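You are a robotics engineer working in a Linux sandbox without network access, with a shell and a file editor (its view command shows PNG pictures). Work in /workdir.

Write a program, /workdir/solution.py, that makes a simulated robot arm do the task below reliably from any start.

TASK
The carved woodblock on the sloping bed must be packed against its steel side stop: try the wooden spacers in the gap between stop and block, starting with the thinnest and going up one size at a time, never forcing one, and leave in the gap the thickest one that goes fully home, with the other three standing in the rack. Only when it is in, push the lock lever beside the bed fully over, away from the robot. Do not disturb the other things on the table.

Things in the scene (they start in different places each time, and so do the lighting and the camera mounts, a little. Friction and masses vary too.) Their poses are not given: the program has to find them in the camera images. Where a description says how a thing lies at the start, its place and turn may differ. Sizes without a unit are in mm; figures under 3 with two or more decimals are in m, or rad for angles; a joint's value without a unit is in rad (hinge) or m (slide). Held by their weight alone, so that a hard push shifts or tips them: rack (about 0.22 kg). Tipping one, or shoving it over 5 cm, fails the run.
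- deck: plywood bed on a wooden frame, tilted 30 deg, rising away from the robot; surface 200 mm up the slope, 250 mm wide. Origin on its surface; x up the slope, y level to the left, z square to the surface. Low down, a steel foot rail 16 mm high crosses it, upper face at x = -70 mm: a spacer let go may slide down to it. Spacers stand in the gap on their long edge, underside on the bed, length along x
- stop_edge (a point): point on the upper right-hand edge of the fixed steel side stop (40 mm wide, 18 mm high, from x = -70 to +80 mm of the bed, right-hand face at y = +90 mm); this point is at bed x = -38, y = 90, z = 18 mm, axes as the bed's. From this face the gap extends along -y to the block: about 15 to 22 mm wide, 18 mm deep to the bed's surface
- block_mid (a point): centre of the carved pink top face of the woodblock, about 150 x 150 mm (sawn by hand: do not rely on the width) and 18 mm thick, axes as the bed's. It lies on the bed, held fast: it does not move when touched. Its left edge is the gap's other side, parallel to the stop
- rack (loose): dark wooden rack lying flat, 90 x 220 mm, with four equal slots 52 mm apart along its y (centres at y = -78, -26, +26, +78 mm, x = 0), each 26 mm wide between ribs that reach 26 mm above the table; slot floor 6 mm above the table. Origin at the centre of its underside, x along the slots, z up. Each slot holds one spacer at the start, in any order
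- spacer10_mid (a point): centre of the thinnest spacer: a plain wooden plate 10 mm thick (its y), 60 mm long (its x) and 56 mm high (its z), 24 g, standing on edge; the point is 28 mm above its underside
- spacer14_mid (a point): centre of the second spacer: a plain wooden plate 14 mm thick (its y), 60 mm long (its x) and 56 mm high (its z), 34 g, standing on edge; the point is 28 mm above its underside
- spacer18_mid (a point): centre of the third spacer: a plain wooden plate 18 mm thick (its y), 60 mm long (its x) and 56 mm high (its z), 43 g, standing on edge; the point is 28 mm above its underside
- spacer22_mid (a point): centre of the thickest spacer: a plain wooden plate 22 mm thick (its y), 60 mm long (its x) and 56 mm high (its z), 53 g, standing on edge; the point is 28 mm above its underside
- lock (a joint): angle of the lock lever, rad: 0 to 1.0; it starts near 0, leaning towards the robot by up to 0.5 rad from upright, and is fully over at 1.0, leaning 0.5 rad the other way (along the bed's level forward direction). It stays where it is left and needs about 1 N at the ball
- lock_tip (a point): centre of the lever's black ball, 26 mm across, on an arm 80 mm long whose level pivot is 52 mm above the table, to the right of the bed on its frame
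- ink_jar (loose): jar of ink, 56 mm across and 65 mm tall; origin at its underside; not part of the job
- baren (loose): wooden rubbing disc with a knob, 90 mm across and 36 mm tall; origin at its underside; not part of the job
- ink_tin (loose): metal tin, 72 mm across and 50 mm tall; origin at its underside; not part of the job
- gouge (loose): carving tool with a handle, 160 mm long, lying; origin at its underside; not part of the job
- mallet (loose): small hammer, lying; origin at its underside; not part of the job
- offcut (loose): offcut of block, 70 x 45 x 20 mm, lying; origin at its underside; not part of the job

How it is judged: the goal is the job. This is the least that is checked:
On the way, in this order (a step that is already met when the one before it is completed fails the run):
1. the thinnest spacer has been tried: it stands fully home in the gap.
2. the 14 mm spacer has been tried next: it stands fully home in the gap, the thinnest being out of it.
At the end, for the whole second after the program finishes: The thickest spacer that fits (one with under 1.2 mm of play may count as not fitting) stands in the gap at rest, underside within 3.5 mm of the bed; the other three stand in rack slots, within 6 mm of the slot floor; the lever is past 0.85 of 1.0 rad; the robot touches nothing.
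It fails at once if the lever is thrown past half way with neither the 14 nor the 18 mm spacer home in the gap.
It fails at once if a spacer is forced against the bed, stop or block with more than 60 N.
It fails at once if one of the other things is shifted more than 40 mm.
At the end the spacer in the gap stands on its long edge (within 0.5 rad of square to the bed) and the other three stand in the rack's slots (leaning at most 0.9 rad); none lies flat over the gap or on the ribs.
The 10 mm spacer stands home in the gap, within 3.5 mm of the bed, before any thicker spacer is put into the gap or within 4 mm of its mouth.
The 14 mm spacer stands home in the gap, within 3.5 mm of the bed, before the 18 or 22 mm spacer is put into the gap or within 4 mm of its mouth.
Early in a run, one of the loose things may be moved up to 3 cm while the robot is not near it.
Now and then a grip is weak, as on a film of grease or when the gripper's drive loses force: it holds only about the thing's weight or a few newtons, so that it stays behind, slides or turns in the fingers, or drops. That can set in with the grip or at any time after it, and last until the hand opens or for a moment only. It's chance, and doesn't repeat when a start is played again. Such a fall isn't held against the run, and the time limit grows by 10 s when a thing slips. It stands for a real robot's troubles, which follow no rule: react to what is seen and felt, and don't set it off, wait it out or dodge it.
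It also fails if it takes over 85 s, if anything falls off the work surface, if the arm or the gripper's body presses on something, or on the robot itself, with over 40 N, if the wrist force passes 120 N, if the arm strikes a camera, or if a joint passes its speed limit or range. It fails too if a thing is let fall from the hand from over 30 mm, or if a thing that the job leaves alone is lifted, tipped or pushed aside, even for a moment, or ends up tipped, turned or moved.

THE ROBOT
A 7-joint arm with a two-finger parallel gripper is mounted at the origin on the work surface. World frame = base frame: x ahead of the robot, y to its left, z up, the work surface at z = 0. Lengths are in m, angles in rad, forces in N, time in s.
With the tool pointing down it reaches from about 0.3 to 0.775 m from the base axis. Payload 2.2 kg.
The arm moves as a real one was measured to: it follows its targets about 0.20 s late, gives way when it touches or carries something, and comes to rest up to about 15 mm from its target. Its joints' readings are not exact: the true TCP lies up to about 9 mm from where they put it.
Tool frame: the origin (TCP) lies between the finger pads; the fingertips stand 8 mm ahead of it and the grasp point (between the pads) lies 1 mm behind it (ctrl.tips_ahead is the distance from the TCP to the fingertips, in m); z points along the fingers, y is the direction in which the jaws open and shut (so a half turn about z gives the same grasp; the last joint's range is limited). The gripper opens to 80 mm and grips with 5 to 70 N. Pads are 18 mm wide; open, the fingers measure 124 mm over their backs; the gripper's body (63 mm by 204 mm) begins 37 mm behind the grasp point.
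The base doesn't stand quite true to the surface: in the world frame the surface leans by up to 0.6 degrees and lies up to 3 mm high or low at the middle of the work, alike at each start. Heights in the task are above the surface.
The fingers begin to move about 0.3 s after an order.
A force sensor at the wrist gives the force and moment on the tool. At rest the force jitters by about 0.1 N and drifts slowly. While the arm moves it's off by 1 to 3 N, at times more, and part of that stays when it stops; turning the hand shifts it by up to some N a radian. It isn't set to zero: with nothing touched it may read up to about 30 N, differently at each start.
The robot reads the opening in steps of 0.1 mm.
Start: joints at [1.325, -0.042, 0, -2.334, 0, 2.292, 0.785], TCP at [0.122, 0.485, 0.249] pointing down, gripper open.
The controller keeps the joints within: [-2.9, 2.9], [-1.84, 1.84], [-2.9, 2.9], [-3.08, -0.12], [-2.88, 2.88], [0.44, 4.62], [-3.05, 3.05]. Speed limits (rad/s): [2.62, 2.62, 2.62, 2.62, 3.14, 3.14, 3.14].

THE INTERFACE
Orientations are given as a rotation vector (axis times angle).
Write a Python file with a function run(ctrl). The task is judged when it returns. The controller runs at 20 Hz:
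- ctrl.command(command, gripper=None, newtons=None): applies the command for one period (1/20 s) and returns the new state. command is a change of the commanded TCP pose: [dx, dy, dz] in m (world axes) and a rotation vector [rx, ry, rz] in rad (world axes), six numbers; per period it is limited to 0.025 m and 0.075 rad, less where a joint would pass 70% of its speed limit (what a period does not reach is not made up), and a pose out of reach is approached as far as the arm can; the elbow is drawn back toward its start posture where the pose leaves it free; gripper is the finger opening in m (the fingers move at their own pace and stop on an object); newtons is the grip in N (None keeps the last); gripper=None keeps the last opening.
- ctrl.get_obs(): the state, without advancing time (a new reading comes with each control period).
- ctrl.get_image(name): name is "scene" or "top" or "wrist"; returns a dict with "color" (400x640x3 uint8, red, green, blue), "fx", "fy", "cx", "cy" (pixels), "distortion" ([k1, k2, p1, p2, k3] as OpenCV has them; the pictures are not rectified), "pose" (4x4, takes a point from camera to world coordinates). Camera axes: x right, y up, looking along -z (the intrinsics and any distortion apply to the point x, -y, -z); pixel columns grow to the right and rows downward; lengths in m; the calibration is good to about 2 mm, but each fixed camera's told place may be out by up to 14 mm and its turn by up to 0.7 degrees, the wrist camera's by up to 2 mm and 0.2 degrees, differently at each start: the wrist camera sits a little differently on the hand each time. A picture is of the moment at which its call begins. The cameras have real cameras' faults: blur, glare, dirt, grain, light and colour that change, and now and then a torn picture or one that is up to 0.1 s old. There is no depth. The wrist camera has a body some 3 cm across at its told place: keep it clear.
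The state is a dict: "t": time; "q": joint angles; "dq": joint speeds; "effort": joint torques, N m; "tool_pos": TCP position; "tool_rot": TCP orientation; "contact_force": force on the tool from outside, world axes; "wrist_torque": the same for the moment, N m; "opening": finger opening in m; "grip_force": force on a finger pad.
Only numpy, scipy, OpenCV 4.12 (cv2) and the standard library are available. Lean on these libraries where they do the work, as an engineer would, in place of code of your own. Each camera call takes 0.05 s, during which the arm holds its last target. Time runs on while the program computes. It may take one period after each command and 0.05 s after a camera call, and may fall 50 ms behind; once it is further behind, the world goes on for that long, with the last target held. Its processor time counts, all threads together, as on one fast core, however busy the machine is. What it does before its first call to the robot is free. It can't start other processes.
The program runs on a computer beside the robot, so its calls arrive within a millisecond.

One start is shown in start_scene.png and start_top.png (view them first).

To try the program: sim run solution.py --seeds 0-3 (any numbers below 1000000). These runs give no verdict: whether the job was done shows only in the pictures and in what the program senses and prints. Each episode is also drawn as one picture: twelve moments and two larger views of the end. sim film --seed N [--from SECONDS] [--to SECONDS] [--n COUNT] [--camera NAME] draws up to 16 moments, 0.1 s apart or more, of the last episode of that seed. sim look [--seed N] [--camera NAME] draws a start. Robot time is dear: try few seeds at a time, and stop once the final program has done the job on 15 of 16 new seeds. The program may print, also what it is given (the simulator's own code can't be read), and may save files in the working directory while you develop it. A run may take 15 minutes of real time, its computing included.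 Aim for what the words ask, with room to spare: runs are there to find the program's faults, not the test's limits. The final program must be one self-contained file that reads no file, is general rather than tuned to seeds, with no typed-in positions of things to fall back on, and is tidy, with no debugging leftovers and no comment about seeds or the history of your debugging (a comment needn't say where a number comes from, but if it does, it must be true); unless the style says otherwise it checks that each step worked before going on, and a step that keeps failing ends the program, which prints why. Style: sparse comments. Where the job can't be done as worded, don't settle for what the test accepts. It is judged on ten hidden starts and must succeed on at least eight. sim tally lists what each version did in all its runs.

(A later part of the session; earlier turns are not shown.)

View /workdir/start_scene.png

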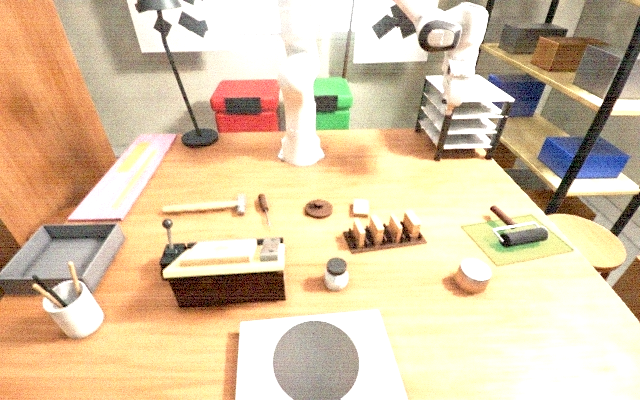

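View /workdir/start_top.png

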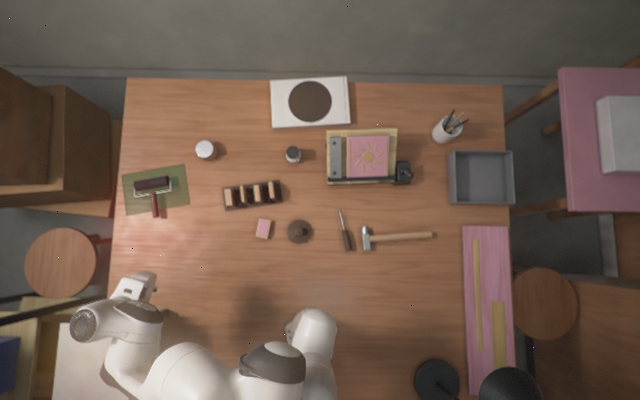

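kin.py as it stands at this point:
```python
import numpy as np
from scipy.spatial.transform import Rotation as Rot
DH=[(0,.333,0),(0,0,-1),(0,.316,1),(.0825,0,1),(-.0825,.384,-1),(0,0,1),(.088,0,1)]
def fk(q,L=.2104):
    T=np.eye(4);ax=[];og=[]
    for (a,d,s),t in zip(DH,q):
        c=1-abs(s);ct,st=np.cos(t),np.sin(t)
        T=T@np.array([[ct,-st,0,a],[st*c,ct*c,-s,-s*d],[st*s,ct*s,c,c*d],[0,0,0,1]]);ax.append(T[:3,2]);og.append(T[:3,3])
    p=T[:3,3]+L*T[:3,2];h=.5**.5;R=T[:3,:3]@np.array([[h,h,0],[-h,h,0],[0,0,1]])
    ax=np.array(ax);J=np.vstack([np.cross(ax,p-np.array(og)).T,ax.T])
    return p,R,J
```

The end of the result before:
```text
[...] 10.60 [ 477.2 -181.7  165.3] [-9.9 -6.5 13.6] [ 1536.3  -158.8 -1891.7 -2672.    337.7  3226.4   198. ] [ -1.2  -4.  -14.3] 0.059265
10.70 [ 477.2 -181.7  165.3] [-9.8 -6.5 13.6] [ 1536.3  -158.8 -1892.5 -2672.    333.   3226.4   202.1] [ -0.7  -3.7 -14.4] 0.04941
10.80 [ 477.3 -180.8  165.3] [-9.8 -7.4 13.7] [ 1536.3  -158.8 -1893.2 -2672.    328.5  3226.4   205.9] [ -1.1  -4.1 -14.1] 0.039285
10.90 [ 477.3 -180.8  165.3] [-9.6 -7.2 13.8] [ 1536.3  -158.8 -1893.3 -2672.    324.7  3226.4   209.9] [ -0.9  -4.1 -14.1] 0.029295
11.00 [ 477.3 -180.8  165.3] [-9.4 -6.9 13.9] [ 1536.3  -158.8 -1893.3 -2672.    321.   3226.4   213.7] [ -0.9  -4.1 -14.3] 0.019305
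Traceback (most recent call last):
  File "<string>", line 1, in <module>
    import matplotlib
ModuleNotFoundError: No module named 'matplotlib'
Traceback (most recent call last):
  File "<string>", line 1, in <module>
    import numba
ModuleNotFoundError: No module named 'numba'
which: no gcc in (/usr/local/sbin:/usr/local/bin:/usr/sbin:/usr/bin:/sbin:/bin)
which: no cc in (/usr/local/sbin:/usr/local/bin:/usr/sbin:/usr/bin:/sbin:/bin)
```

```bash
cd /workdir; sed -i 's/L=.2104/L=.2112/' kin.py; python3 -c "
import pickle,numpy as np
from kin import *
np.set_printoptions(precision=2,suppress=True,linewidth=200)
log=pickle.load(open('d/ex_0.2808.pkl','rb'))[0]
for i,(p,r,o) in enumerate(log):
  if (100<i<200 and i%5==0) or 236<i<305 or 50<i<66:print('%.2f'%o['t'],(o['tool_pos']-p)*1e3,(o['q']*1e3).round(1),o['effort'])
def ik(p,R):
  q=np.array([0,0,0,-2.3,0,2.3,.785])
  for _ in range(100):
    a,b,J=fk(q);e=np.r_[p-a,(R*Rot.from_matrix(b).inv()).as_rotvec()];J[:,2]=0;q+=.5*np.linalg.pinv(J)@e
  return q
for r,z,t in [(.44,.1,8),(.42,.15,8),(.44,.1,0),(.44,.1,15),(.68,.046,-22),(.68,.15,-22),(.68,.15,-28),(.42,.046,-22)]:
  print(r,z,t,ik(np.array([r,0,z]),Rot.from_euler('y',-t,degrees=True)*Rot.from_euler('x',np.pi)))
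"
```

```text
2.65 [-4.22 -7.17  0.05] [  929.6    34.8  -173.3 -2384.7    -0.   2404.   1575.2] [ -0.3  -27.51   0.82  20.72   1.11   3.05   0.39]
2.70 [-4.19 -7.2   0.04] [  926.6    34.8  -170.5 -2384.7     0.   2404.   1575.3] [ -0.3  -27.53   0.8   20.72   1.11   3.05   0.4 ]
2.75 [-4.18 -7.2   0.03] [  923.7    34.8  -167.7 -2384.7    -0.   2404.   1575.3] [ -0.3  -27.54   0.83  20.72   1.09   3.06   0.42]
2.80 [-4.18 -7.2   0.03] [  921.     34.8  -164.9 -2384.7     0.   2404.   1575.3] [ -0.3  -27.55   0.83  20.74   1.08   3.05   0.41]
2.85 [-4.19 -7.19  0.03] [  918.2    34.8  -162.2 -2384.6     0.   2404.   1575.4] [ -0.31 -27.55   0.83  20.72   1.07   3.04   0.41]
2.95 [-4.57 -7.43  1.26] [  913.     34.8  -156.9 -2384.6     0.   2404.   1575.6] [ -0.28 -27.56   0.78  20.71   1.06   3.04   0.42]
3.00 [-5.57 -8.2   4.74] [  910.9    34.8  -154.8 -2384.6    -0.   2404.   1575.6] [ -0.31 -27.43   0.8   20.7    1.08   3.08   0.41]
3.05 [-7.08 -9.38 10.07] [  909.     35.   -152.9 -2384.6    -0.   2404.3  1575.6] [ -0.36 -26.95   0.84  20.47   1.11   3.11   0.4 ]
3.10 [ -8.84 -10.77  16.67] [  907.     36.3  -151.  -2384.6     0.   2406.5  1575.6] [ -0.37 -26.26   0.81  20.18   1.22   3.09   0.38]
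3.15 [-10.68 -12.25  23.76] [  904.7    39.7  -148.7 -2384.6    -0.   2411.6  1575.6] [ -0.36 -25.65   0.83  19.9    1.34   3.06   0.32]
3.20 [-12.47 -13.78  30.61] [  902.1    46.2  -146.3 -2384.6    -0.   2420.3  1575.6] [ -0.38 -25.37   0.79  19.77   1.51   3.04   0.3 ]
3.25 [-14.13 -15.29  36.65] [  899.2    56.6  -143.7 -2384.2     0.   2432.5  1575.6] [ -0.36 -25.41   0.81  19.7    1.69   3.04   0.24]
3.30 [-15.59 -16.63  41.47] [  896.1    71.3  -140.8 -2382.9     0.7  2447.8  1575.6] [ -0.3  -25.82   0.79  19.67   1.74   3.04   0.14]
3.35 [-16.82 -17.66  44.82] [  892.7    90.3  -137.5 -2380.4     2.9  2465.5  1575.6] [ -0.29 -26.5    0.74  19.65   1.73   3.05   0.05]
3.40 [-17.73 -18.32  46.6 ] [  889.1   113.4  -133.9 -2376.2     6.1  2484.9  1575.6] [ -0.29 -27.45   0.69  19.59   1.69   3.07  -0.06]
5.45 [  4.    11.33 -17.3 ] [  821.5   195.6   -69.5 -2221.8    29.4  2419.8  1575.6] [ -0.39 -30.84   0.69  18.14  -0.39   1.7   -0.06]
5.70 [ 7.33 63.99 -5.95] [  802.4   135.8   -70.9 -2255.1    10.   2397.3  1573. ] [ -2.53 -34.15  -2.56  17.79  -0.66   3.16  -0.47]
5.95 [ 22.37 102.31 -17.95] [  728.3    18.4  -122.6 -2429.8   -85.6  2485.9  1511.7] [ -2.14 -31.28  -1.81  18.06  -0.62   3.14  -0.47]
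6.20 [ 33.9  110.51 -17.17] [  560.5  -197.9  -229.  -2672.9  -251.2  2611.6  1366.3] [ -0.2  -21.11   0.86  17.61  -0.57   3.26  -0.47]
6.45 [ 26.65 110.62 -15.35] [  347.5  -400.2  -404.  -2857.1  -414.5  2735.9  1113.5] [  0.21 -13.02   2.24  17.82  -0.47   3.45  -0.47]
6.70 [ 12.46  92.41 -12.11] [  226.4  -513.3  -694.2 -2906.9  -490.3  2823.8   755.8] [ 1.15 -8.1   5.68 17.6  -0.79  3.44 -0.35]
6.95 [-2.21 51.62 -9.75] [  236.9  -567.9  -959.1 -2869.7  -491.7  2852.9   470.8] [ 2.3  -4.2   9.45 16.44  0.3   3.53 -0.26]
7.20 [-4.01 31.43 -6.74] [  260.8  -584.2 -1031.9 -2845.2  -485.4  2853.1   388.1] [ 0.58 -3.14  9.1  16.97  1.41  3.59 -0.39]
7.45 [-2.05 33.71 -6.03] [  266.8  -584.2 -1028.2 -2845.2  -454.1  2854.4   362.5] [-0.14 -2.68  9.51 16.91  1.39  3.61 -0.41]
7.70 [-0.14 35.65 -4.3 ] [  266.8  -584.1 -1017.2 -2845.2  -418.3  2855.    337.7] [-1.   -2.35  9.38 16.92  1.36  3.58 -0.42]
7.95 [ 1.35 36.93 -3.29] [  263.9  -579.7 -1004.2 -2845.2  -384.2  2857.1   315. ] [-1.3  -2.64  9.26 16.92  1.31  3.55 -0.41]
8.25 [-2.28 23.95  9.62] [  256.9  -567.8  -988.7 -2845.9  -350.2  2866.2   293.3] [ 0.21 -2.35  9.26 15.25  1.25  3.53 -0.41]
8.50 [-7.81 11.15 25.22] [  287.8  -521.   -984.6 -2878.4  -302.9  2949.6   286.6] [ 1.75 -2.78  7.02 15.03  1.14  3.51 -0.24]
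8.75 [-6.6  17.41 24.13] [  454.3  -423.4 -1058.3 -2918.6  -222.8  3102.5   286.6] [ 0.79 -4.16  5.39 14.54  1.    3.55 -0.08]
9.00 [-1.59 31.35  7.94] [  736.4  -329.9 -1246.6 -2929.4  -145.3  3238.6   286.6] [-1.08 -3.06  4.84 13.53  0.81  3.58  0.1 ]
9.25 [ 1.04 39.01 -3.04] [  868.8  -286.3 -1340.4 -2929.4  -117.6  3289.1   286.6] [-0.65 -1.84  4.01 13.53  0.86  3.59  0.18]
9.50 [ 0.03 36.15 -3.88] [  870.2  -282.7 -1348.  -2929.4  -117.5  3292.4   286.6] [ 0.05 -1.32  4.4  13.37  0.67  3.56  0.09]
9.75 [-0.01 36.   -3.89] [  870.2  -282.7 -1348.3 -2929.4  -117.6  3292.6   286.6] [ 0.01 -1.3   4.33 13.37  0.7   3.56  0.08]
10.00 [-0.01 36.   -3.89] [  870.2  -282.7 -1348.3 -2929.4  -117.5  3292.6   286.6] [ 0.02 -1.32  4.32 13.38  0.71  3.55  0.08]
12.15 [ 0.38 31.94 -3.75] [  870.2  -282.7 -1348.3 -2929.4  -117.5  3293.4   286.6] [ 0.3  -1.27  5.62 12.76  0.68  3.57  0.17]
12.20 [ 0.4  31.96 -3.73] [  870.2  -282.7 -1348.3 -2929.4  -117.5  3293.5   286.6] [ 0.3  -1.27  5.62 12.74  0.7   3.56  0.18]
12.25 [ 0.42 31.98 -3.72] [  870.2  -282.7 -1348.2 -2929.4  -117.5  3293.5   286.6] [ 0.3  -1.25  5.61 12.76  0.69  3.55  0.17]
12.30 [ 0.43 31.99 -3.71] [  870.2  -282.7 -1348.1 -2929.4  -117.5  3293.5   286.6] [ 0.29 -1.27  5.6  12.77  0.7   3.56  0.19]
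12.35 [ 0.44 32.   -3.7 ] [  870.2  -282.7 -1348.1 -2929.4  -117.5  3293.6   286.6] [ 0.3  -1.27  5.61 12.75  0.7   3.56  0.19]
12.40 [ 0.44 32.01 -3.7 ] [  870.2  -282.7 -1348.1 -2929.4  -117.5  3293.6   286.6] [ 0.3  -1.28  5.62 12.76  0.68  3.56  0.2 ]
12.45 [ 0.44 32.01 -3.7 ] [  870.2  -282.7 -1348.1 -2929.4  -117.5  3293.6   286.6] [ 0.3  -1.28  5.62 12.75  0.7   3.55  0.18]
12.50 [ 0.44 32.01 -3.7 ] [  870.2  -282.7 -1348.1 -2929.4  -117.5  3293.6   286.6] [ 0.31 -1.28  5.62 12.75  0.68  3.56  0.18]
12.55 [ 0.44 32.01 -3.7 ] [  870.2  -282.7 -1348.1 -2929.4  -117.5  3293.6   286.6] [ 0.3  -1.28  5.6  12.75  0.7   3.57  0.18]
12.60 [ 0.44 32.01 -3.7 ] [  870.2  -282.7 -1348.1 -2929.4  -117.5  3293.6   286.6] [ 0.32 -1.28  5.62 12.77  0.69  3.57  0.2 ]
12.65 [ 0.44 32.01 -3.7 ] [  870.2  -282.7 -1348.1 -2929.4  -117.5  3293.6   286.6] [ 0.31 -1.28  5.61 12.75  0.7   3.57  0.17]
12.70 [ 0.3 34.  -3.7] [  870.2  -282.7 -1348.1 -2929.4  -117.5  3293.6   286.6] [ 0.32 -1.26  5.61 12.76  0.7   3.56  0.18]
12.75 [ 0.3 34.  -3.7] [  870.2  -282.7 -1348.1 -2929.4  -117.5  3293.6   286.6] [ 0.25 -1.29  5.26 12.91  0.7   3.56  0.16]
12.80 [ 0.3 34.  -3.7] [  870.2  -282.7 -1348.1 -2929.4  -117.5  3293.6   286.6] [ 0.15 -1.3   4.94 13.04  0.71  3.52  0.13]
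12.85 [ 0.3 34.  -3.7] [  870.2  -282.7 -1348.1 -2929.4  -117.5  3293.6   286.6] [ 0.16 -1.28  4.94 13.03  0.71  3.54  0.14]
12.90 [ 0.3 34.  -3.7] [  870.2  -282.7 -1348.1 -2929.4  -117.5  3293.6   286.6] [ 0.16 -1.29  4.95 13.05  0.7   3.55  0.15]
12.95 [ 0.3 34.  -3.7] [  870.2  -282.7 -1348.1 -2929.4  -117.5  3293.6   286.6] [ 0.15 -1.28  4.94 13.06  0.7   3.55  0.13]
13.00 [ 0.3  34.01 -3.7 ] [  870.2  -282.7 -1348.1 -2929.4  -117.5  3293.6   286.6] [ 0.15 -1.3   4.94 13.05  0.69  3.54  0.15]
13.05 [ 0.3 34.  -3.7] [  870.2  -282.7 -1348.1 -2929.4  -117.5  3293.6   286.6] [ 0.16 -1.29  4.95 13.06  0.7   3.53  0.13]
13.10 [ 0.3 34.  -3.7] [  870.2  -282.7 -1348.1 -2929.4  -117.5  3293.6   286.6] [ 0.15 -1.3   4.95 13.03  0.68  3.52  0.14]
13.15 [ 0.3  34.01 -3.7 ] [  870.2  -282.7 -1348.1 -2929.4  -117.5  3293.6   286.6] [ 0.15 -1.29  4.95 13.04  0.7   3.54  0.13]
13.20 [ 0.3 34.  -3.7] [  870.2  -282.7 -1348.1 -2929.4  -117.5  3293.6   286.6] [ 0.15 -1.28  4.95 13.03  0.7   3.54  0.13]
13.25 [ 0.3 34.  -3.7] [  870.2  -282.7 -1348.1 -2929.4  -117.6  3293.6   286.6] [ 0.18 -1.28  4.93 13.05  0.71  3.54  0.14]
13.30 [ 0.3 34.  -3.7] [  870.2  -282.7 -1348.1 -2929.4  -117.5  3293.6   286.6] [ 0.15 -1.29  4.93 13.05  0.71  3.53  0.13]
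13.35 [ 0.16 36.   -3.7 ] [  870.2  -282.7 -1348.1 -2929.4  -117.5  3293.6   286.6] [ 0.17 -1.29  4.96 13.05  0.71  3.54  0.14]
13.40 [ 0.16 36.   -3.7 ] [  870.2  -282.7 -1348.1 -2929.4  -117.5  3293.6   286.6] [ 0.08 -1.29  4.62 13.19  0.71  3.53  0.11]
13.45 [ 0.16 36.   -3.7 ] [  870.2  -282.7 -1348.1 -2929.4  -117.5  3293.6   286.6] [ 0.02 -1.29  4.29 13.34  0.71  3.51  0.1 ]
13.50 [ 0.15 35.99 -3.7 ] [  870.2  -282.7 -1348.1 -2929.4  -117.5  3293.6   286.6] [ 0.01 -1.31  4.29 13.33  0.71  3.52  0.09]
13.55 [ 0.15 35.99 -3.7 ] [  870.2  -282.7 -1348.1 -2929.4  -117.5  3293.6   286.6] [ 0.01 -1.31  4.29 13.34  0.71  3.52  0.09]
13.60 [ 0.15 35.99 -3.7 ] [  870.2  -282.7 -1348.1 -2929.4  -117.5  3293.6   286.6] [ 0.02 -1.32  4.29 13.34  0.71  3.51  0.09]
13.65 [ 0.15 35.99 -3.7 ] [  870.2  -282.7 -1348.1 -2929.4  -117.5  3293.6   286.6] [ 0.01 -1.3   4.29 13.34  0.72  3.51  0.1 ]
13.70 [ 0.15 35.99 -3.7 ] [  870.2  -282.7 -1348.1 -2929.4  -117.5  3293.6   286.6] [ 0.02 -1.3   4.29 13.34  0.72  3.52  0.1 ]
13.75 [ 0.15 35.99 -3.7 ] [  870.2  -282.7 -1348.1 -2929.4  -117.5  3293.6   286.6] [ 0.01 -1.31  4.3  13.33  0.72  3.51  0.09]
13.80 [ 0.15 35.99 -3.7 ] [  870.2  -282.7 -1348.1 -2929.4  -117.5  3293.6   286.6] [-0.01 -1.3   4.29 13.34  0.72  3.51  0.1 ]
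13.85 [ 0.15 35.99 -3.7 ] [  870.2  -282.7 -1348.1 -2929.4  -117.5  3293.6   286.6] [ 0.02 -1.31  4.27 13.32  0.72  3.52  0.1 ]
13.90 [ 0.15 35.99 -3.7 ] [  870.2  -282.7 -1348.1 -2929.4  -117.5  3293.6   286.6] [ 0.   -1.31  4.29 13.34  0.72  3.52  0.09]
13.95 [ 0.15 35.99 -3.7 ] [  870.2  -282.7 -1348.1 -2929.4  -117.5  3293.6   286.6] [ 0.   -1.31  4.3  13.35  0.71  3.53  0.09]
14.00 [-0.2  40.97 -3.7 ] [  870.2  -282.7 -1348.1 -2929.4  -117.5  3293.6   286.6] [ 0.01 -1.33  4.3  13.35  0.72  3.52  0.09]
14.05 [-0.24 40.9  -3.73] [  870.2  -282.7 -1348.3 -2929.4  -117.5  3293.6   286.6] [-0.07 -1.35  3.68 13.7   0.67  3.48  0.01]
14.10 [-0.54 40.11 -3.95] [  870.7  -282.7 -1351.  -2929.2  -117.5  3293.6   286.6] [ 0.12 -1.44  3.86 13.97  0.48  3.44 -0.18]
14.15 [-0.97 38.72 -4.27] [  871.3  -282.7 -1355.3 -2928.7  -117.5  3293.6   286.6] [ 0.46 -1.42  4.42 13.83  0.33  3.43 -0.25]
14.20 [-1.34 37.39 -4.49] [  871.5  -282.7 -1358.8 -2928.3  -117.5  3293.6   286.6] [ 0.61 -1.37  4.61 13.76  0.28  3.41 -0.25]
14.25 [-1.58 36.44 -4.62] [  871.5  -282.7 -1361.2 -2927.9  -117.5  3293.6   286.6] [ 0.64 -1.32  4.61 13.72  0.29  3.42 -0.25]
14.30 [-1.69 35.89 -4.67] [  871.5  -282.7 -1362.5 -2927.6  -117.5  3293.6   286.6] [ 0.62 -1.29  4.55 13.72  0.32  3.41 -0.24]
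14.35 [-1.72 35.67 -4.68] [  871.5  -282.7 -1363.  -2927.5  -117.5  3293.6   286.6] [ 0.55 -1.28  4.44 13.75  0.36  3.4  -0.22]
14.40 [-1.71 35.63 -4.67] [  871.5  -282.7 -1363.1 -2927.4  -117.5  3293.6   286.6] [ 0.5  -1.26  4.39 13.74  0.41  3.41 -0.22]
14.45 [-1.68 35.68 -4.66] [  871.6  -282.7 -1363.1 -2927.4  -117.5  3293.6   286.6] [ 0.47 -1.25  4.36 13.77  0.41  3.41 -0.22]
14.50 [-1.66 35.76 -4.66] [  871.8  -282.7 -1363.1 -2927.4  -117.5  3293.6   286.6] [ 0.44 -1.26  4.35 13.78  0.43  3.42 -0.19]
14.55 [-1.63 35.83 -4.66] [  872.   -282.7 -1363.1 -2927.4  -117.5  3293.6   286.6] [ 0.43 -1.26  4.35 13.78  0.43  3.41 -0.22]
14.60 [-1.62 35.88 -4.66] [  872.1  -282.7 -1363.1 -2927.4  -117.5  3293.6   286.6] [ 0.43 -1.25  4.34 13.79  0.45  3.42 -0.22]
14.65 [-1.25 30.92 -4.66] [  872.2  -282.7 -1363.1 -2927.4  -117.5  3293.6   286.6] [ 0.42 -1.25  4.34 13.79  0.46  3.39 -0.21]
14.70 [-1.24 30.95 -4.66] [  872.3  -282.7 -1363.1 -2927.4  -117.5  3293.6   286.6] [ 0.59 -1.25  5.15 13.44  0.46  3.44 -0.17]
14.75 [-1.16 31.16 -4.65] [  872.7  -282.7 -1363.  -2927.4  -117.5  3293.6   286.6] [ 0.6  -1.19  5.79 13.07  0.5   3.5  -0.07]
14.80 [-1.01 31.55 -4.6 ] [  873.3  -282.7 -1362.5 -2927.4  -117.5  3293.6   286.6] [ 0.44 -1.19  5.65 13.09  0.53  3.49 -0.05]
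14.85 [-0.85 31.95 -4.55] [  873.9  -282.7 -1362.1 -2927.4  -117.5  3293.6   286.6] [ 0.38 -1.17  5.59 13.11  0.58  3.49 -0.04]
14.90 [-0.73 32.27 -4.52] [  874.4  -282.7 -1361.8 -2927.4  -117.5  3293.6   286.6] [ 0.35 -1.18  5.56 13.11  0.58  3.5  -0.04]
14.95 [-0.65 32.47 -4.5 ] [  874.8  -282.7 -1361.6 -2927.4  -117.5  3293.6   286.6] [ 0.38 -1.2   5.58 13.12  0.57  3.5  -0.04]
15.00 [-0.62 32.56 -4.49] [  875.   -282.7 -1361.5 -2927.4  -117.5  3293.6   286.6] [ 0.39 -1.19  5.6  13.1   0.55  3.5  -0.05]
15.05 [-0.61 32.58 -4.49] [  875.   -282.7 -1361.5 -2927.4  -117.5  3293.6   286.6] [ 0.43 -1.2   5.63 13.11  0.55  3.49 -0.04]
15.10 [-0.61 32.58 -4.49] [  875.   -282.7 -1361.5 -2927.4  -117.5  3293.6   286.6] [ 0.4  -1.2   5.61 13.1   0.56  3.5  -0.05]
15.15 [-0.61 32.58 -4.49] [  875.   -282.7 -1361.5 -2927.4  -117.5  3293.6   286.6] [ 0.42 -1.19  5.63 13.12  0.55  3.48 -0.05]
15.20 [-0.61 32.58 -4.49] [  875.   -282.7 -1361.5 -2927.4  -117.5  3293.6   286.6] [ 0.41 -1.19  5.62 13.11  0.54  3.5  -0.06]
15.25 [-0.61 32.58 -4.49] [  875.   -282.7 -1361.5 -2927.4  -117.5  3293.6   286.6] [ 0.4  -1.19  5.62 13.1   0.56  3.52 -0.06]
15.35 [-0.77 33.57 -4.77] [  875.   -282.7 -1361.5 -2927.4  -117.5  3293.6   286.6] [ 0.41 -1.19  5.61 13.1   0.55  3.5  -0.06]
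15.40 [-1.22 36.42 -5.58] [  875.   -282.7 -1361.5 -2927.4  -117.5  3293.6   286.6] [ 0.23 -1.18  5.65 13.22  0.55  3.42 -0.05]
15.45 [-1.91 41.03 -6.86] [  875.   -282.7 -1361.4 -2927.4  -117.5  3293.6   286.6] [-0.47 -1.12  5.77 13.65  0.57  3.17 -0.05]
15.50 [-2.71 47.28 -8.45] [  874.7  -282.7 -1360.5 -2927.2  -117.5  3293.6   286.6] [-1.61 -1.01  5.81 14.3   0.6   2.62 -0.05]
15.55 [ -3.46  54.46 -10.  ] [  870.7  -282.6 -1356.3 -2926.   -117.5  3291.8   286.6] [-2.38 -1.    5.5  14.95  0.57  2.18 -0.07]
0.44 0.1 8 [-0.    0.13 -0.   -2.69 -0.    2.96  0.79]
0.42 0.15 8 [-0.   -0.07  0.   -2.76 -0.    2.82  0.79]
0.44 0.1 0 [ 0.    0.15 -0.   -2.6  -0.    2.75  0.79]
0.44 0.1 15 [-0.    0.14 -0.   -2.75 -0.    3.16  0.79]
0.68 0.046 -22 [ 0.    1.04 -0.   -1.13 -0.    1.79  0.79]
0.68 0.15 -22 [ 0.    0.88  0.   -1.14 -0.    1.64  0.79]
0.68 0.15 -28 [ 0.    1.02  0.   -0.9  -0.    1.43  0.79]
0.42 0.046 -22 [ 0.    0.38  0.   -2.37 -0.    2.36  0.79]
```

```bash
cd /workdir; cat > model.py <<'E'
import numpy as np
from kin import *
MASS=[4.97,.647,3.228,3.588,1.226,1.667,.7355,1.1]
COM=[[.0039,.002,-.0476],[-.0031,-.0287,.0035],[.0275,.0393,-.0665],[-.0532,.1044,.0275],[-.012,.041,-.0384],[.06,-.0141,-.0105],[.0105,-.0043,.0616],[0,0,.145]]
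INER=[[.7,.7,.009],[.008,.028,.026],[.037,.036,.011],[.026,.02,.028],[.036,.029,.009],[.002,.004,.005],[.0125,.01,.005],[.003,.003,.003]]
def dyn(q):
    T=np.eye(4);ax=[];og=[];M=np.zeros((7,7));g=np.zeros(7)
    for i in range(8):
        if i<7:
            a,d,s=DH[i];c=1-abs(s);ct,st=np.cos(q[i]),np.sin(q[i])
            T=T@np.array([[ct,-st,0,a],[st*c,ct*c,-s,-s*d],[st*s,ct*s,c,c*d],[0,0,0,1]]);ax.append(T[:3,2]);og.append(T[:3,3])
        p=T[:3,3]+T[:3,:3]@COM[i];n=len(ax);A=np.array(ax);Jv=np.cross(A,p-np.array(og));Jw=A@T[:3,:3]
        M[:n,:n]+=MASS[i]*Jv@Jv.T+(Jw*INER[i])@Jw.T;g[:n]+=9.81*MASS[i]*Jv[:,2]
    return M,g
KQ=np.array([40,30,50,25,35,25,10.]);DQ=np.array([4,6,5,5,3,2,1.])
E
python3 -c "
import pickle
from model import *
np.set_printoptions(precision=3,suppress=True,linewidth=200)
log=pickle.load(open('d/ex_0.2808.pkl','rb'))[0]
T=np.array([l[2]['t'] for l in log])
def av(a,b):
  s=[l for l in log if a<l[2]['t']<b];return s[0][0],np.mean([l[2]['effort'] for l in s],0),s[0][2]['q']
p0,e0,q=av(12.4,12.66);p1,e1,_=av(13.55,13.96)
J=fk(q)[2];dx=np.r_[p1-p0,0,0,0];dq=np.linalg.pinv(J)@dx;n=np.linalg.svd(J)[2][-1]
A=np.c_[KQ*dq,J.T@dx,KQ*n];x=np.linalg.lstsq(A,e1-e0)[0];print(x,A@x,e1-e0)
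"
(sed '/^if __name__/,$d' coarse.py; cat <<'E'
import pickle
def run(ctrl):
    o=ctrl.get_obs();top=ctrl.get_image('top')
    b,_=coarse_block(top);r=coarse_rack(top);print(b,r)
    st={'p':o['tool_pos'].copy(),'R':Rot.from_rotvec(o['tool_rot'])};log=[];ims=[]
    def step(p,R,g=None):
        o=ctrl.command(np.r_[p-st['p'],(R*st['R'].inv()).as_rotvec()],g);st['p']=p;st['R']=R
        log.append((p,R.as_rotvec(),o))
    def move(p,R,T,hold=.6,g=None):
        p0,R0=st['p'],st['R'];w=(R*R0.inv()).as_rotvec();n=int(T*20)
        for i in range(1,n+1):
            s=i/n;s=s*s*(3-2*s);step(p0+(p-p0)*s,Rot.from_rotvec(w*s)*R0,g)
        for i in range(int(hold*20)):step(p,R)
    def snap(): ims.append((ctrl.get_image('wrist'),ctrl.get_obs()))
    down=Rot.from_euler('x',np.pi);G=Rot.from_euler('y',22,degrees=True)*down
    Rr=Rot.from_euler('z',r[3]);pr=np.array([r[1],r[2],0])
    move(pr+Rr.apply([0.02,0,.16]),Rr*G,1.8);snap()
    move(pr+Rr.apply([0,.026,.09]),Rr*G,.8,g=.045);snap()
    move(pr+Rr.apply([0,.026,.2]),Rr*G,.6,0)
    Rb=Rot.from_euler('z',b[3])*Rot.from_euler('y',-np.pi/6);pb=np.array([b[1],b[2],.09])
    move(pb+Rb.apply([.03,0,.16]),Rb*G,1.7,g=.08);snap()
    move(pb+Rb.apply([-.03,.08,.06]),Rb*G,1);snap()
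    rng=np.random.default_rng(0)
    for k in range(24):
        move(pb+Rb.apply([-.03,.08,.08]+rng.uniform(-1,1,3)*.009),Rot.from_rotvec(rng.uniform(-1,1,3)*.03)*Rb*G,.05,rng.choice([.15,.3,.6]))
    snap()
    pickle.dump((log,ims,top,b,r),open('d/id.pkl','wb'))
E
) > p2.py; sim run p2.py --seeds 6; python3 -c "
import pickle,cv2,numpy as np,glob
a=[i['color'][...,::-1] for i,o in pickle.load(open('d/id.pkl','rb'))[1]]
cv2.imwrite('m.png',np.vstack([np.hstack(a[:2]),np.hstack(a[2:4])]))"
```

View /workdir/m.png

```text
[  1.082 324.329  -0.   ] [-0.262  0.024 -1.327  0.597  0.025 -0.015 -0.097] [-0.299 -0.028 -1.326  0.584  0.025 -0.05  -0.086]
seed 6: ran (20.1 s)
  peaks (forces smoothed over 0.04 s; joint_speed as a share of its limit): {'wrist_N': 1.83, 'joint_speed': 0.43}
  printed:
    (0.04260664367675779, np.float64(0.6258070983886719), np.float64(-0.12470053100585937), np.float64(-0.07130746144503823)) (0.6729924082756042, np.float64(0.5980000000000003), np.float64(0.19200000000000061), np.float64(-0.05235987755982989))
seed 6 drawn, picture: /workdir/pics/film_5_6.png
1 run
```

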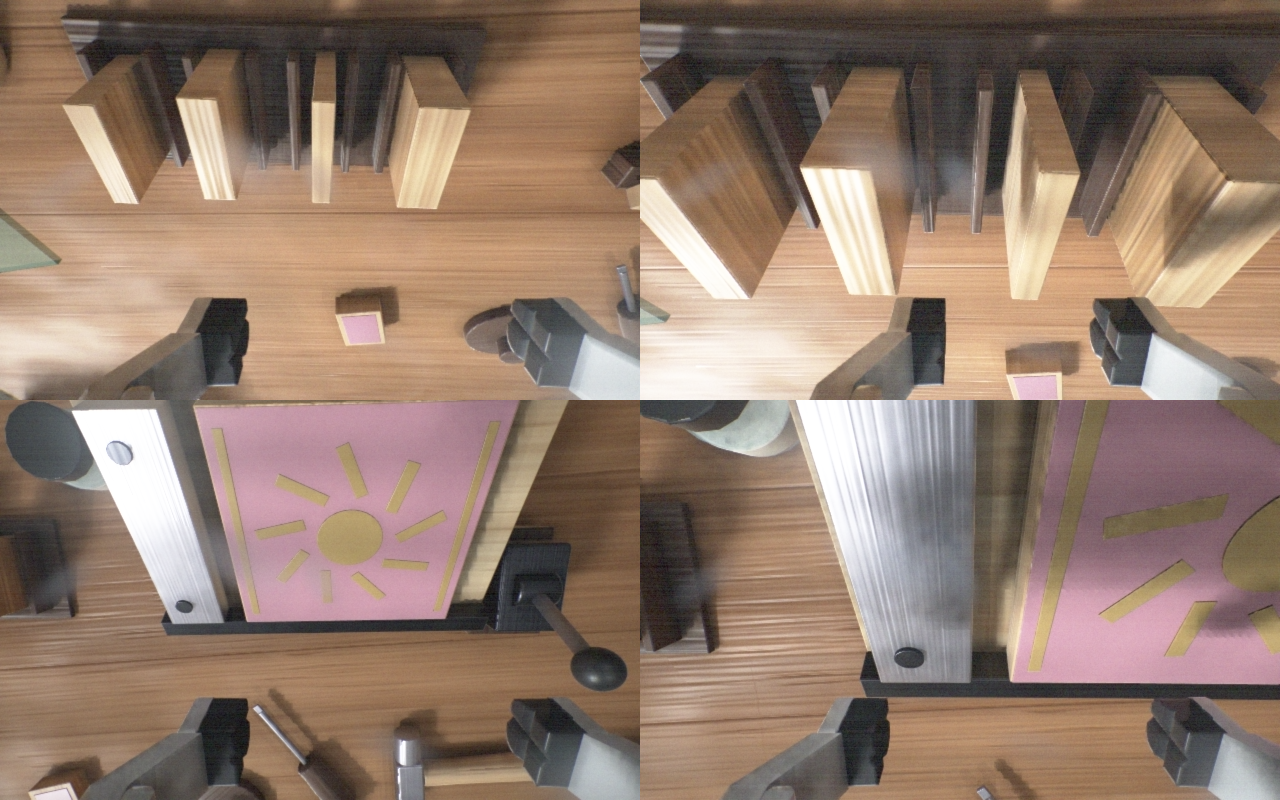

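```bash
cd /workdir; cat > fit.py <<'E'
import pickle
from model import *
from scipy.optimize import least_squares
np.set_printoptions(precision=3,suppress=True,linewidth=200)
log=pickle.load(open('d/id.pkl','rb'))[0]
log=[l for l in log if l[2]['t']>8.6]
Q=np.array([l[2]['q'] for l in log]);V=np.array([l[2]['dq'] for l in log]);E=np.array([l[2]['effort'] for l in log])
G=np.array([dyn(q)[1] for q in Q]);Js=np.array([fk(q)[2] for q in Q]);Ji=np.linalg.pinv(Js);N=np.array([np.linalg.svd(J)[2][-1] for J in Js]);N*=np.sign(N[:,:1])
def err(k):return np.array([np.r_[log[max(i-k,0)][0]-l[2]['tool_pos'],(Rot.from_rotvec(log[max(i-k,0)][1])*Rot.from_rotvec(l[2]['tool_rot']).inv()).as_rotvec()] for i,l in enumerate(log)])
e1,e2=err(1),err(2)
mv=lambda A,x:np.einsum('nij,nj->ni',A,x)
def res(x):
    kq,dq,kx,dx,a,b=x[:7],x[7:14],np.repeat(x[14:16],3),np.repeat(x[16:18],3),x[18],x[19:26]
    e=a*e1+(1-a)*e2
    r=kq*mv(Ji,e)+mv(Js.transpose(0,2,1),kx*e-dx*mv(Js,V))-dq*V+b+G-E
    n=kq*N;n/=np.linalg.norm(n,axis=1)[:,None]
    from scipy.ndimage import gaussian_filter1d as gf
    return (r-n*gf((r*n).sum(1),8)[:,None]).ravel()
s=least_squares(res,np.r_[KQ,DQ,400,15,37,2,.5,np.zeros(7)]);x=s.x
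print(x[:7],x[7:14],x[14:19],x[19:],s.fun.reshape(-1,7).std(0),sep='\n')
tau=E-G-x[19:]
A=np.gradient(V,.05,axis=0);tau2=tau-np.array([dyn(q)[0]@a for q,a in zip(Q,A)])
for j in range(7):
    m=abs(V[:,j])>.01
    c=np.linalg.lstsq(np.c_[np.sign(V[m,j]),V[m,j],A[m,j],np.ones(m.sum())],tau2[m,j]);st=abs(np.gradient(Q[:,j]))<2e-5
    print(j,m.sum(),c[0],np.sqrt(c[1]/m.sum()),'stuck',tau[st,j].min() if st.any() else 0,tau[st,j].max() if st.any() else 0)
for i in range(0,50):print(err(0)[i]*1e3 if 0 else e1[i]*1e3,tau[i],log[i][2]['contact_force'],log[i][2]['wrist_torque'])
E
python3 fit.py
```

```text
[56.09  40.594 22.851 25.033 37.76  26.03  11.558]
[5.322 8.358 2.371 4.251 3.688 2.436 1.217]
[333.074  10.051  27.423   1.18    0.516]
[-2.411  1.953  0.937 -1.574 -0.942 -0.454  0.175]
[0.117 0.14  0.184 0.151 0.087 0.094 0.044]
0 79 [0.779 0.132 0.209 2.329] [0.138] stuck 1.1420423863702645 3.8259890575460913
1 65 [ 1.16   0.153  0.081 -0.889] [0.145] stuck -2.181403792797457 1.3602078299006988
2 67 [ 0.634 -0.224  0.123 -1.06 ] [0.083] stuck -2.516828052818602 -5.9674483319338556e-05
3 61 [ 0.93  -0.166  0.123  0.272] [0.107] stuck -0.8138351487338535 1.2224227036655695
4 55 [ 1.216 -0.475  0.045  1.051] [0.035] stuck -0.13444267691794054 2.2340288319342214
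5 65 [ 0.608 -0.049  0.036  0.178] [0.124] stuck -0.4600439262733545 0.759988201449664
6 57 [ 0.404 -0.066  0.038 -0.176] [0.017] stuck -0.5810408916911332 0.23737329310099334
[ -1.836  -4.064  13.222 -37.388   2.405  15.031] [ 2.226 -2.176 -1.265  0.981 -0.503  0.309  0.234] [-4.608 11.796  1.962] [ 0.359  0.339 -0.405]
[ -1.952  -3.499  12.776 -30.749   2.47    7.112] [ 2.363 -3.136 -1.812  1.222 -0.06  -0.307  0.283] [-4.547 11.986  2.293] [ 0.337  0.342 -0.344]
[ -2.291  -2.832  11.68  -24.083   3.67    1.17 ] [ 2.414 -2.425 -1.665  0.818 -0.005 -0.435  0.203] [-4.899 11.969  2.119] [ 0.329  0.346 -0.369]
[ -2.636  -2.359  10.362 -19.889   5.081  -2.389] [ 2.403 -2.004 -1.63   0.575 -0.066 -0.477  0.203] [-4.567 11.949  1.388] [ 0.343  0.338 -0.363]
[ -2.889  -2.082   9.111 -17.422   6.15   -4.713] [ 2.386 -1.733 -1.598  0.416 -0.099 -0.482  0.221] [-4.961 11.771  2.24 ] [ 0.334  0.353 -0.369]
[ -3.072  -1.94    8.061 -15.972   6.916  -6.26 ] [ 2.316 -1.616 -1.615  0.306 -0.111 -0.496  0.232] [-4.864 11.627  1.904] [ 0.347  0.345 -0.357]
[ -3.189  -1.905   7.292 -15.115   7.4    -7.316] [ 2.287 -1.583 -1.613  0.263 -0.134 -0.493  0.216] [-4.97  12.398  1.873] [ 0.357  0.344 -0.364]
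[ -9.6     3.481  21.377  33.94  -39.62  -10.951] [ 1.393 -3.732 -0.473 -0.052  1.514  0.297 -0.014] [-4.503 12.487  1.131] [ 0.353  0.407 -0.364]
[ -9.835   2.932  19.69   30.49  -36.11   -7.856] [ 1.247 -4.53  -0.21  -0.264  2.215  0.887 -0.572] [-4.212 11.468  1.102] [ 0.349  0.324 -0.371]
[ -9.705   1.988  16.796  24.985 -31.198  -3.66 ] [ 1.458 -2.912 -0.668 -0.555  2.176  0.76  -0.584] [-4.568 12.276  1.236] [ 0.379  0.346 -0.357]
[ -9.287   1.403  13.473  21.282 -26.614  -1.08 ] [ 1.565 -1.745 -0.671 -0.852  2.204  0.599 -0.562] [-5.17  12.423  2.352] [ 0.372  0.364 -0.363]
[ -8.737   1.181  10.337  19.094 -22.47    0.594] [ 1.655 -1.071 -0.547 -1.025  2.212  0.493 -0.548] [-4.511 11.287  2.853] [ 0.362  0.362 -0.355]
[ -8.089   1.158   7.779  17.871 -19.271   1.695] [ 1.685 -0.805 -0.445 -1.058  2.209  0.467 -0.56 ] [-4.956 11.088  1.994] [ 0.342  0.368 -0.352]
[ -7.39    1.195   5.956  17.191 -17.192   2.385] [ 1.707 -0.835 -0.385 -1.018  2.223  0.466 -0.549] [-3.968 11.698  2.339] [ 0.34   0.376 -0.343]
[-10.354   4.82  -13.036  19.498  15.819 -30.597] [ 2.033  1.141 -0.298 -2.017  2.251  0.04  -0.081] [-3.857 11.81   2.547] [ 0.331  0.329 -0.343]
[ -8.823   4.623 -11.81   18.572  12.722 -29.019] [ 2.481  1.987 -0.282 -2.044  2.165 -0.115  0.242] [-3.252 11.654  2.01 ] [ 0.35   0.307 -0.345]
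[ -6.29    4.245  -8.939  17.589   6.3   -26.999] [ 2.371  0.582 -0.361 -0.666  2.19   0.305  0.219] [-4.781 12.288  1.641] [ 0.337  0.383 -0.361]
[ -3.813   3.806  -5.891  16.696  -0.352 -25.628] [ 2.283 -0.238 -0.443 -0.01   2.191  0.564  0.201] [-5.109 11.819  0.771] [ 0.342  0.405 -0.364]
[ -1.953   3.424  -3.372  15.997  -5.688 -24.739] [ 2.212 -0.584 -0.484  0.146  2.171  0.635  0.21 ] [-4.974 12.377  1.4  ] [ 0.339  0.403 -0.364]
[ -0.818   3.136  -1.63   15.513  -9.25  -24.144] [ 2.152 -0.617 -0.496  0.043  2.159  0.648  0.219] [-4.765 12.05   1.483] [ 0.345  0.387 -0.361]
[ -0.293   2.946  -0.639  15.223 -11.17  -23.739] [ 2.115 -0.473 -0.485 -0.145  2.143  0.581  0.221] [-4.485 12.185  1.182] [ 0.337  0.361 -0.357]
[ -5.455  -7.654   7.374   2.166  -7.453 -18.351] [ 1.035 -1.245 -1.758 -0.242  1.809  0.347  0.145] [-4.524 12.159  1.053] [ 0.364  0.368 -0.359]
[ -5.43   -7.097   7.279   2.234  -7.311 -17.383] [ 0.523 -2.185 -2.539 -0.292  1.404  0.169 -0.007] [-4.915 12.078  1.456] [ 0.395  0.365 -0.356]
[ -5.416  -5.759   7.046   2.431  -6.913 -15.069] [ 1.218 -2.093 -1.899 -0.342  1.292  0.131 -0.079] [-4.325 11.983  2.268] [ 0.355  0.347 -0.366]
[ -5.391  -4.189   6.789   2.582  -6.474 -12.328] [ 1.706 -2.02  -1.477 -0.388  1.228  0.108 -0.121] [-5.002 12.091  1.458] [ 0.334  0.344 -0.372]
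[-5.364 -2.786  6.559  2.634 -6.071 -9.853] [ 1.977 -1.974 -1.283 -0.44   1.174  0.085 -0.129] [-4.86  12.662  1.829] [ 0.337  0.351 -0.375]
[-5.343 -1.739  6.384  2.647 -5.766 -7.996] [ 2.053 -1.965 -1.174 -0.447  1.166  0.087 -0.129] [-5.048 11.632  1.122] [ 0.326  0.348 -0.377]
[-5.33  -1.072  6.272  2.657 -5.567 -6.811] [ 1.996 -1.992 -1.169 -0.454  1.15   0.086 -0.133] [-4.789 12.113  1.382] [ 0.344  0.337 -0.374]
[10.655 13.446 15.086  2.871 -0.926 -6.122] [ 3.88  -2.711  0.493  1.873  0.898 -0.135  0.084] [-5.105 11.711  1.243] [ 0.288  0.426 -0.395]
[ 9.562 12.414 14.113  2.499  0.246 -7.09 ] [ 4.903 -2.995  1.079  2.822  0.656 -0.298  0.262] [-5.432 11.597  1.555] [ 0.25   0.453 -0.388]
[ 7.243 10.051 12.088  1.614  1.995 -8.49 ] [ 3.689 -2.085  0.02   1.361  0.721 -0.429  0.237] [-4.039 11.52   2.424] [ 0.314  0.371 -0.373]
[  4.7     7.233   9.857   0.677   4.076 -10.088] [ 2.825 -1.553 -0.714  0.634  0.745 -0.515  0.211] [-4.146 11.576  1.792] [ 0.345  0.328 -0.351]
[  2.597   4.654   7.997  -0.119   5.816 -11.528] [ 2.322 -1.306 -1.09   0.371  0.778 -0.53   0.215] [-4.043 12.252  2.352] [ 0.377  0.308 -0.359]
[  1.159   2.72    6.711  -0.692   6.972 -12.572] [ 2.166 -1.275 -1.201  0.428  0.782 -0.509  0.206] [-4.114 11.949  1.826] [ 0.386  0.32  -0.347]
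[  0.351   1.553   5.984  -1.047   7.559 -13.169] [ 2.247 -1.324 -1.113  0.64   0.763 -0.506  0.219] [-4.817 12.617  1.465] [ 0.38   0.329 -0.35 ]
[  0.019   1.077   5.677  -1.226   7.731 -13.386] [ 2.457 -1.413 -0.958  0.833  0.743 -0.48   0.224] [-5.035 12.093  1.843] [ 0.357  0.348 -0.361]
[ -0.018   1.039   5.632  -1.263   7.668 -13.381] [ 2.511 -1.488 -0.84   0.98   0.742 -0.472  0.229] [-5.012 11.732  1.707] [ 0.306  0.367 -0.381]
[  0.03    1.035   5.66   -1.287   7.424 -13.381] [ 2.515 -1.509 -0.817  0.977  0.727 -0.466  0.235] [-4.818 12.091  1.895] [ 0.347  0.361 -0.368]
[  0.055   1.035   5.674  -1.297   7.298 -13.38 ] [ 2.516 -1.523 -0.797  0.983  0.717 -0.452  0.221] [-4.801 11.778  1.692] [ 0.317  0.379 -0.364]
[  0.071   1.034   5.685  -1.304   7.217 -13.381] [ 2.466 -1.512 -0.757  0.978  0.715 -0.464  0.237] [-4.874 11.759  1.812] [ 0.329  0.37  -0.365]
[  0.079   1.032   5.689  -1.312   7.174 -13.362] [ 2.474 -1.503 -0.76   0.98   0.698 -0.461  0.221] [-4.842 11.736  1.716] [ 0.338  0.374 -0.358]
[ -1.363  -7.078  -2.608 -11.181  18.733  19.442] [ 1.673 -0.352 -1.363  0.434  0.346 -0.549 -0.228] [-4.544 11.469  1.97 ] [ 0.316  0.342 -0.373]
[ -0.888  -6.895  -2.305 -11.251  16.388  19.091] [ 1.021  0.572 -1.904  0.106  0.011 -0.448 -0.587] [-5.107 11.409  1.524] [ 0.356  0.382 -0.37 ]
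[ -0.35   -6.364  -1.82  -11.204  13.82   18.41 ] [ 1.334  0.371 -1.634  0.213 -0.007 -0.421 -0.584] [-4.893 11.808  1.189] [ 0.348  0.367 -0.362]
[  0.015  -5.643  -1.354 -11.107  12.173  18.184] [ 1.602  0.24  -1.429  0.271 -0.033 -0.443 -0.578] [-4.467 11.67   1.865] [ 0.328  0.361 -0.367]
[ -5.461  -3.684  -4.035  -4.609 -21.644 -14.094] [ 1.63   0.266 -1.442 -0.903  0.344  0.371 -0.29 ] [-4.474 11.431  2.218] [ 0.333  0.336 -0.368]
[ -5.076  -2.996  -3.488  -4.487 -20.714 -12.839] [ 1.651  0.348 -1.474 -1.482  0.772  0.742  0.065] [-5.114 11.609  2.311] [ 0.339  0.333 -0.367]
[ -4.357  -2.386  -2.557  -4.189 -18.481 -11.683] [ 1.775 -0.097 -1.347 -0.768  0.75   0.734  0.078] [-4.559 11.816  2.366] [ 0.319  0.344 -0.359]
[ -3.336  -1.964  -1.436  -4.017 -17.611 -10.818] [ 1.778 -0.409 -1.31  -0.369  0.739  0.799  0.071] [-5.42  11.929  1.899] [ 0.328  0.368 -0.364]
[ -2.12   -0.807  -5.298  10.217   8.831 -19.344] [ 1.55   0.123 -1.125 -0.172  1.162  0.478  0.129] [-5.233 11.873  1.847] [ 0.322  0.351 -0.363]
```

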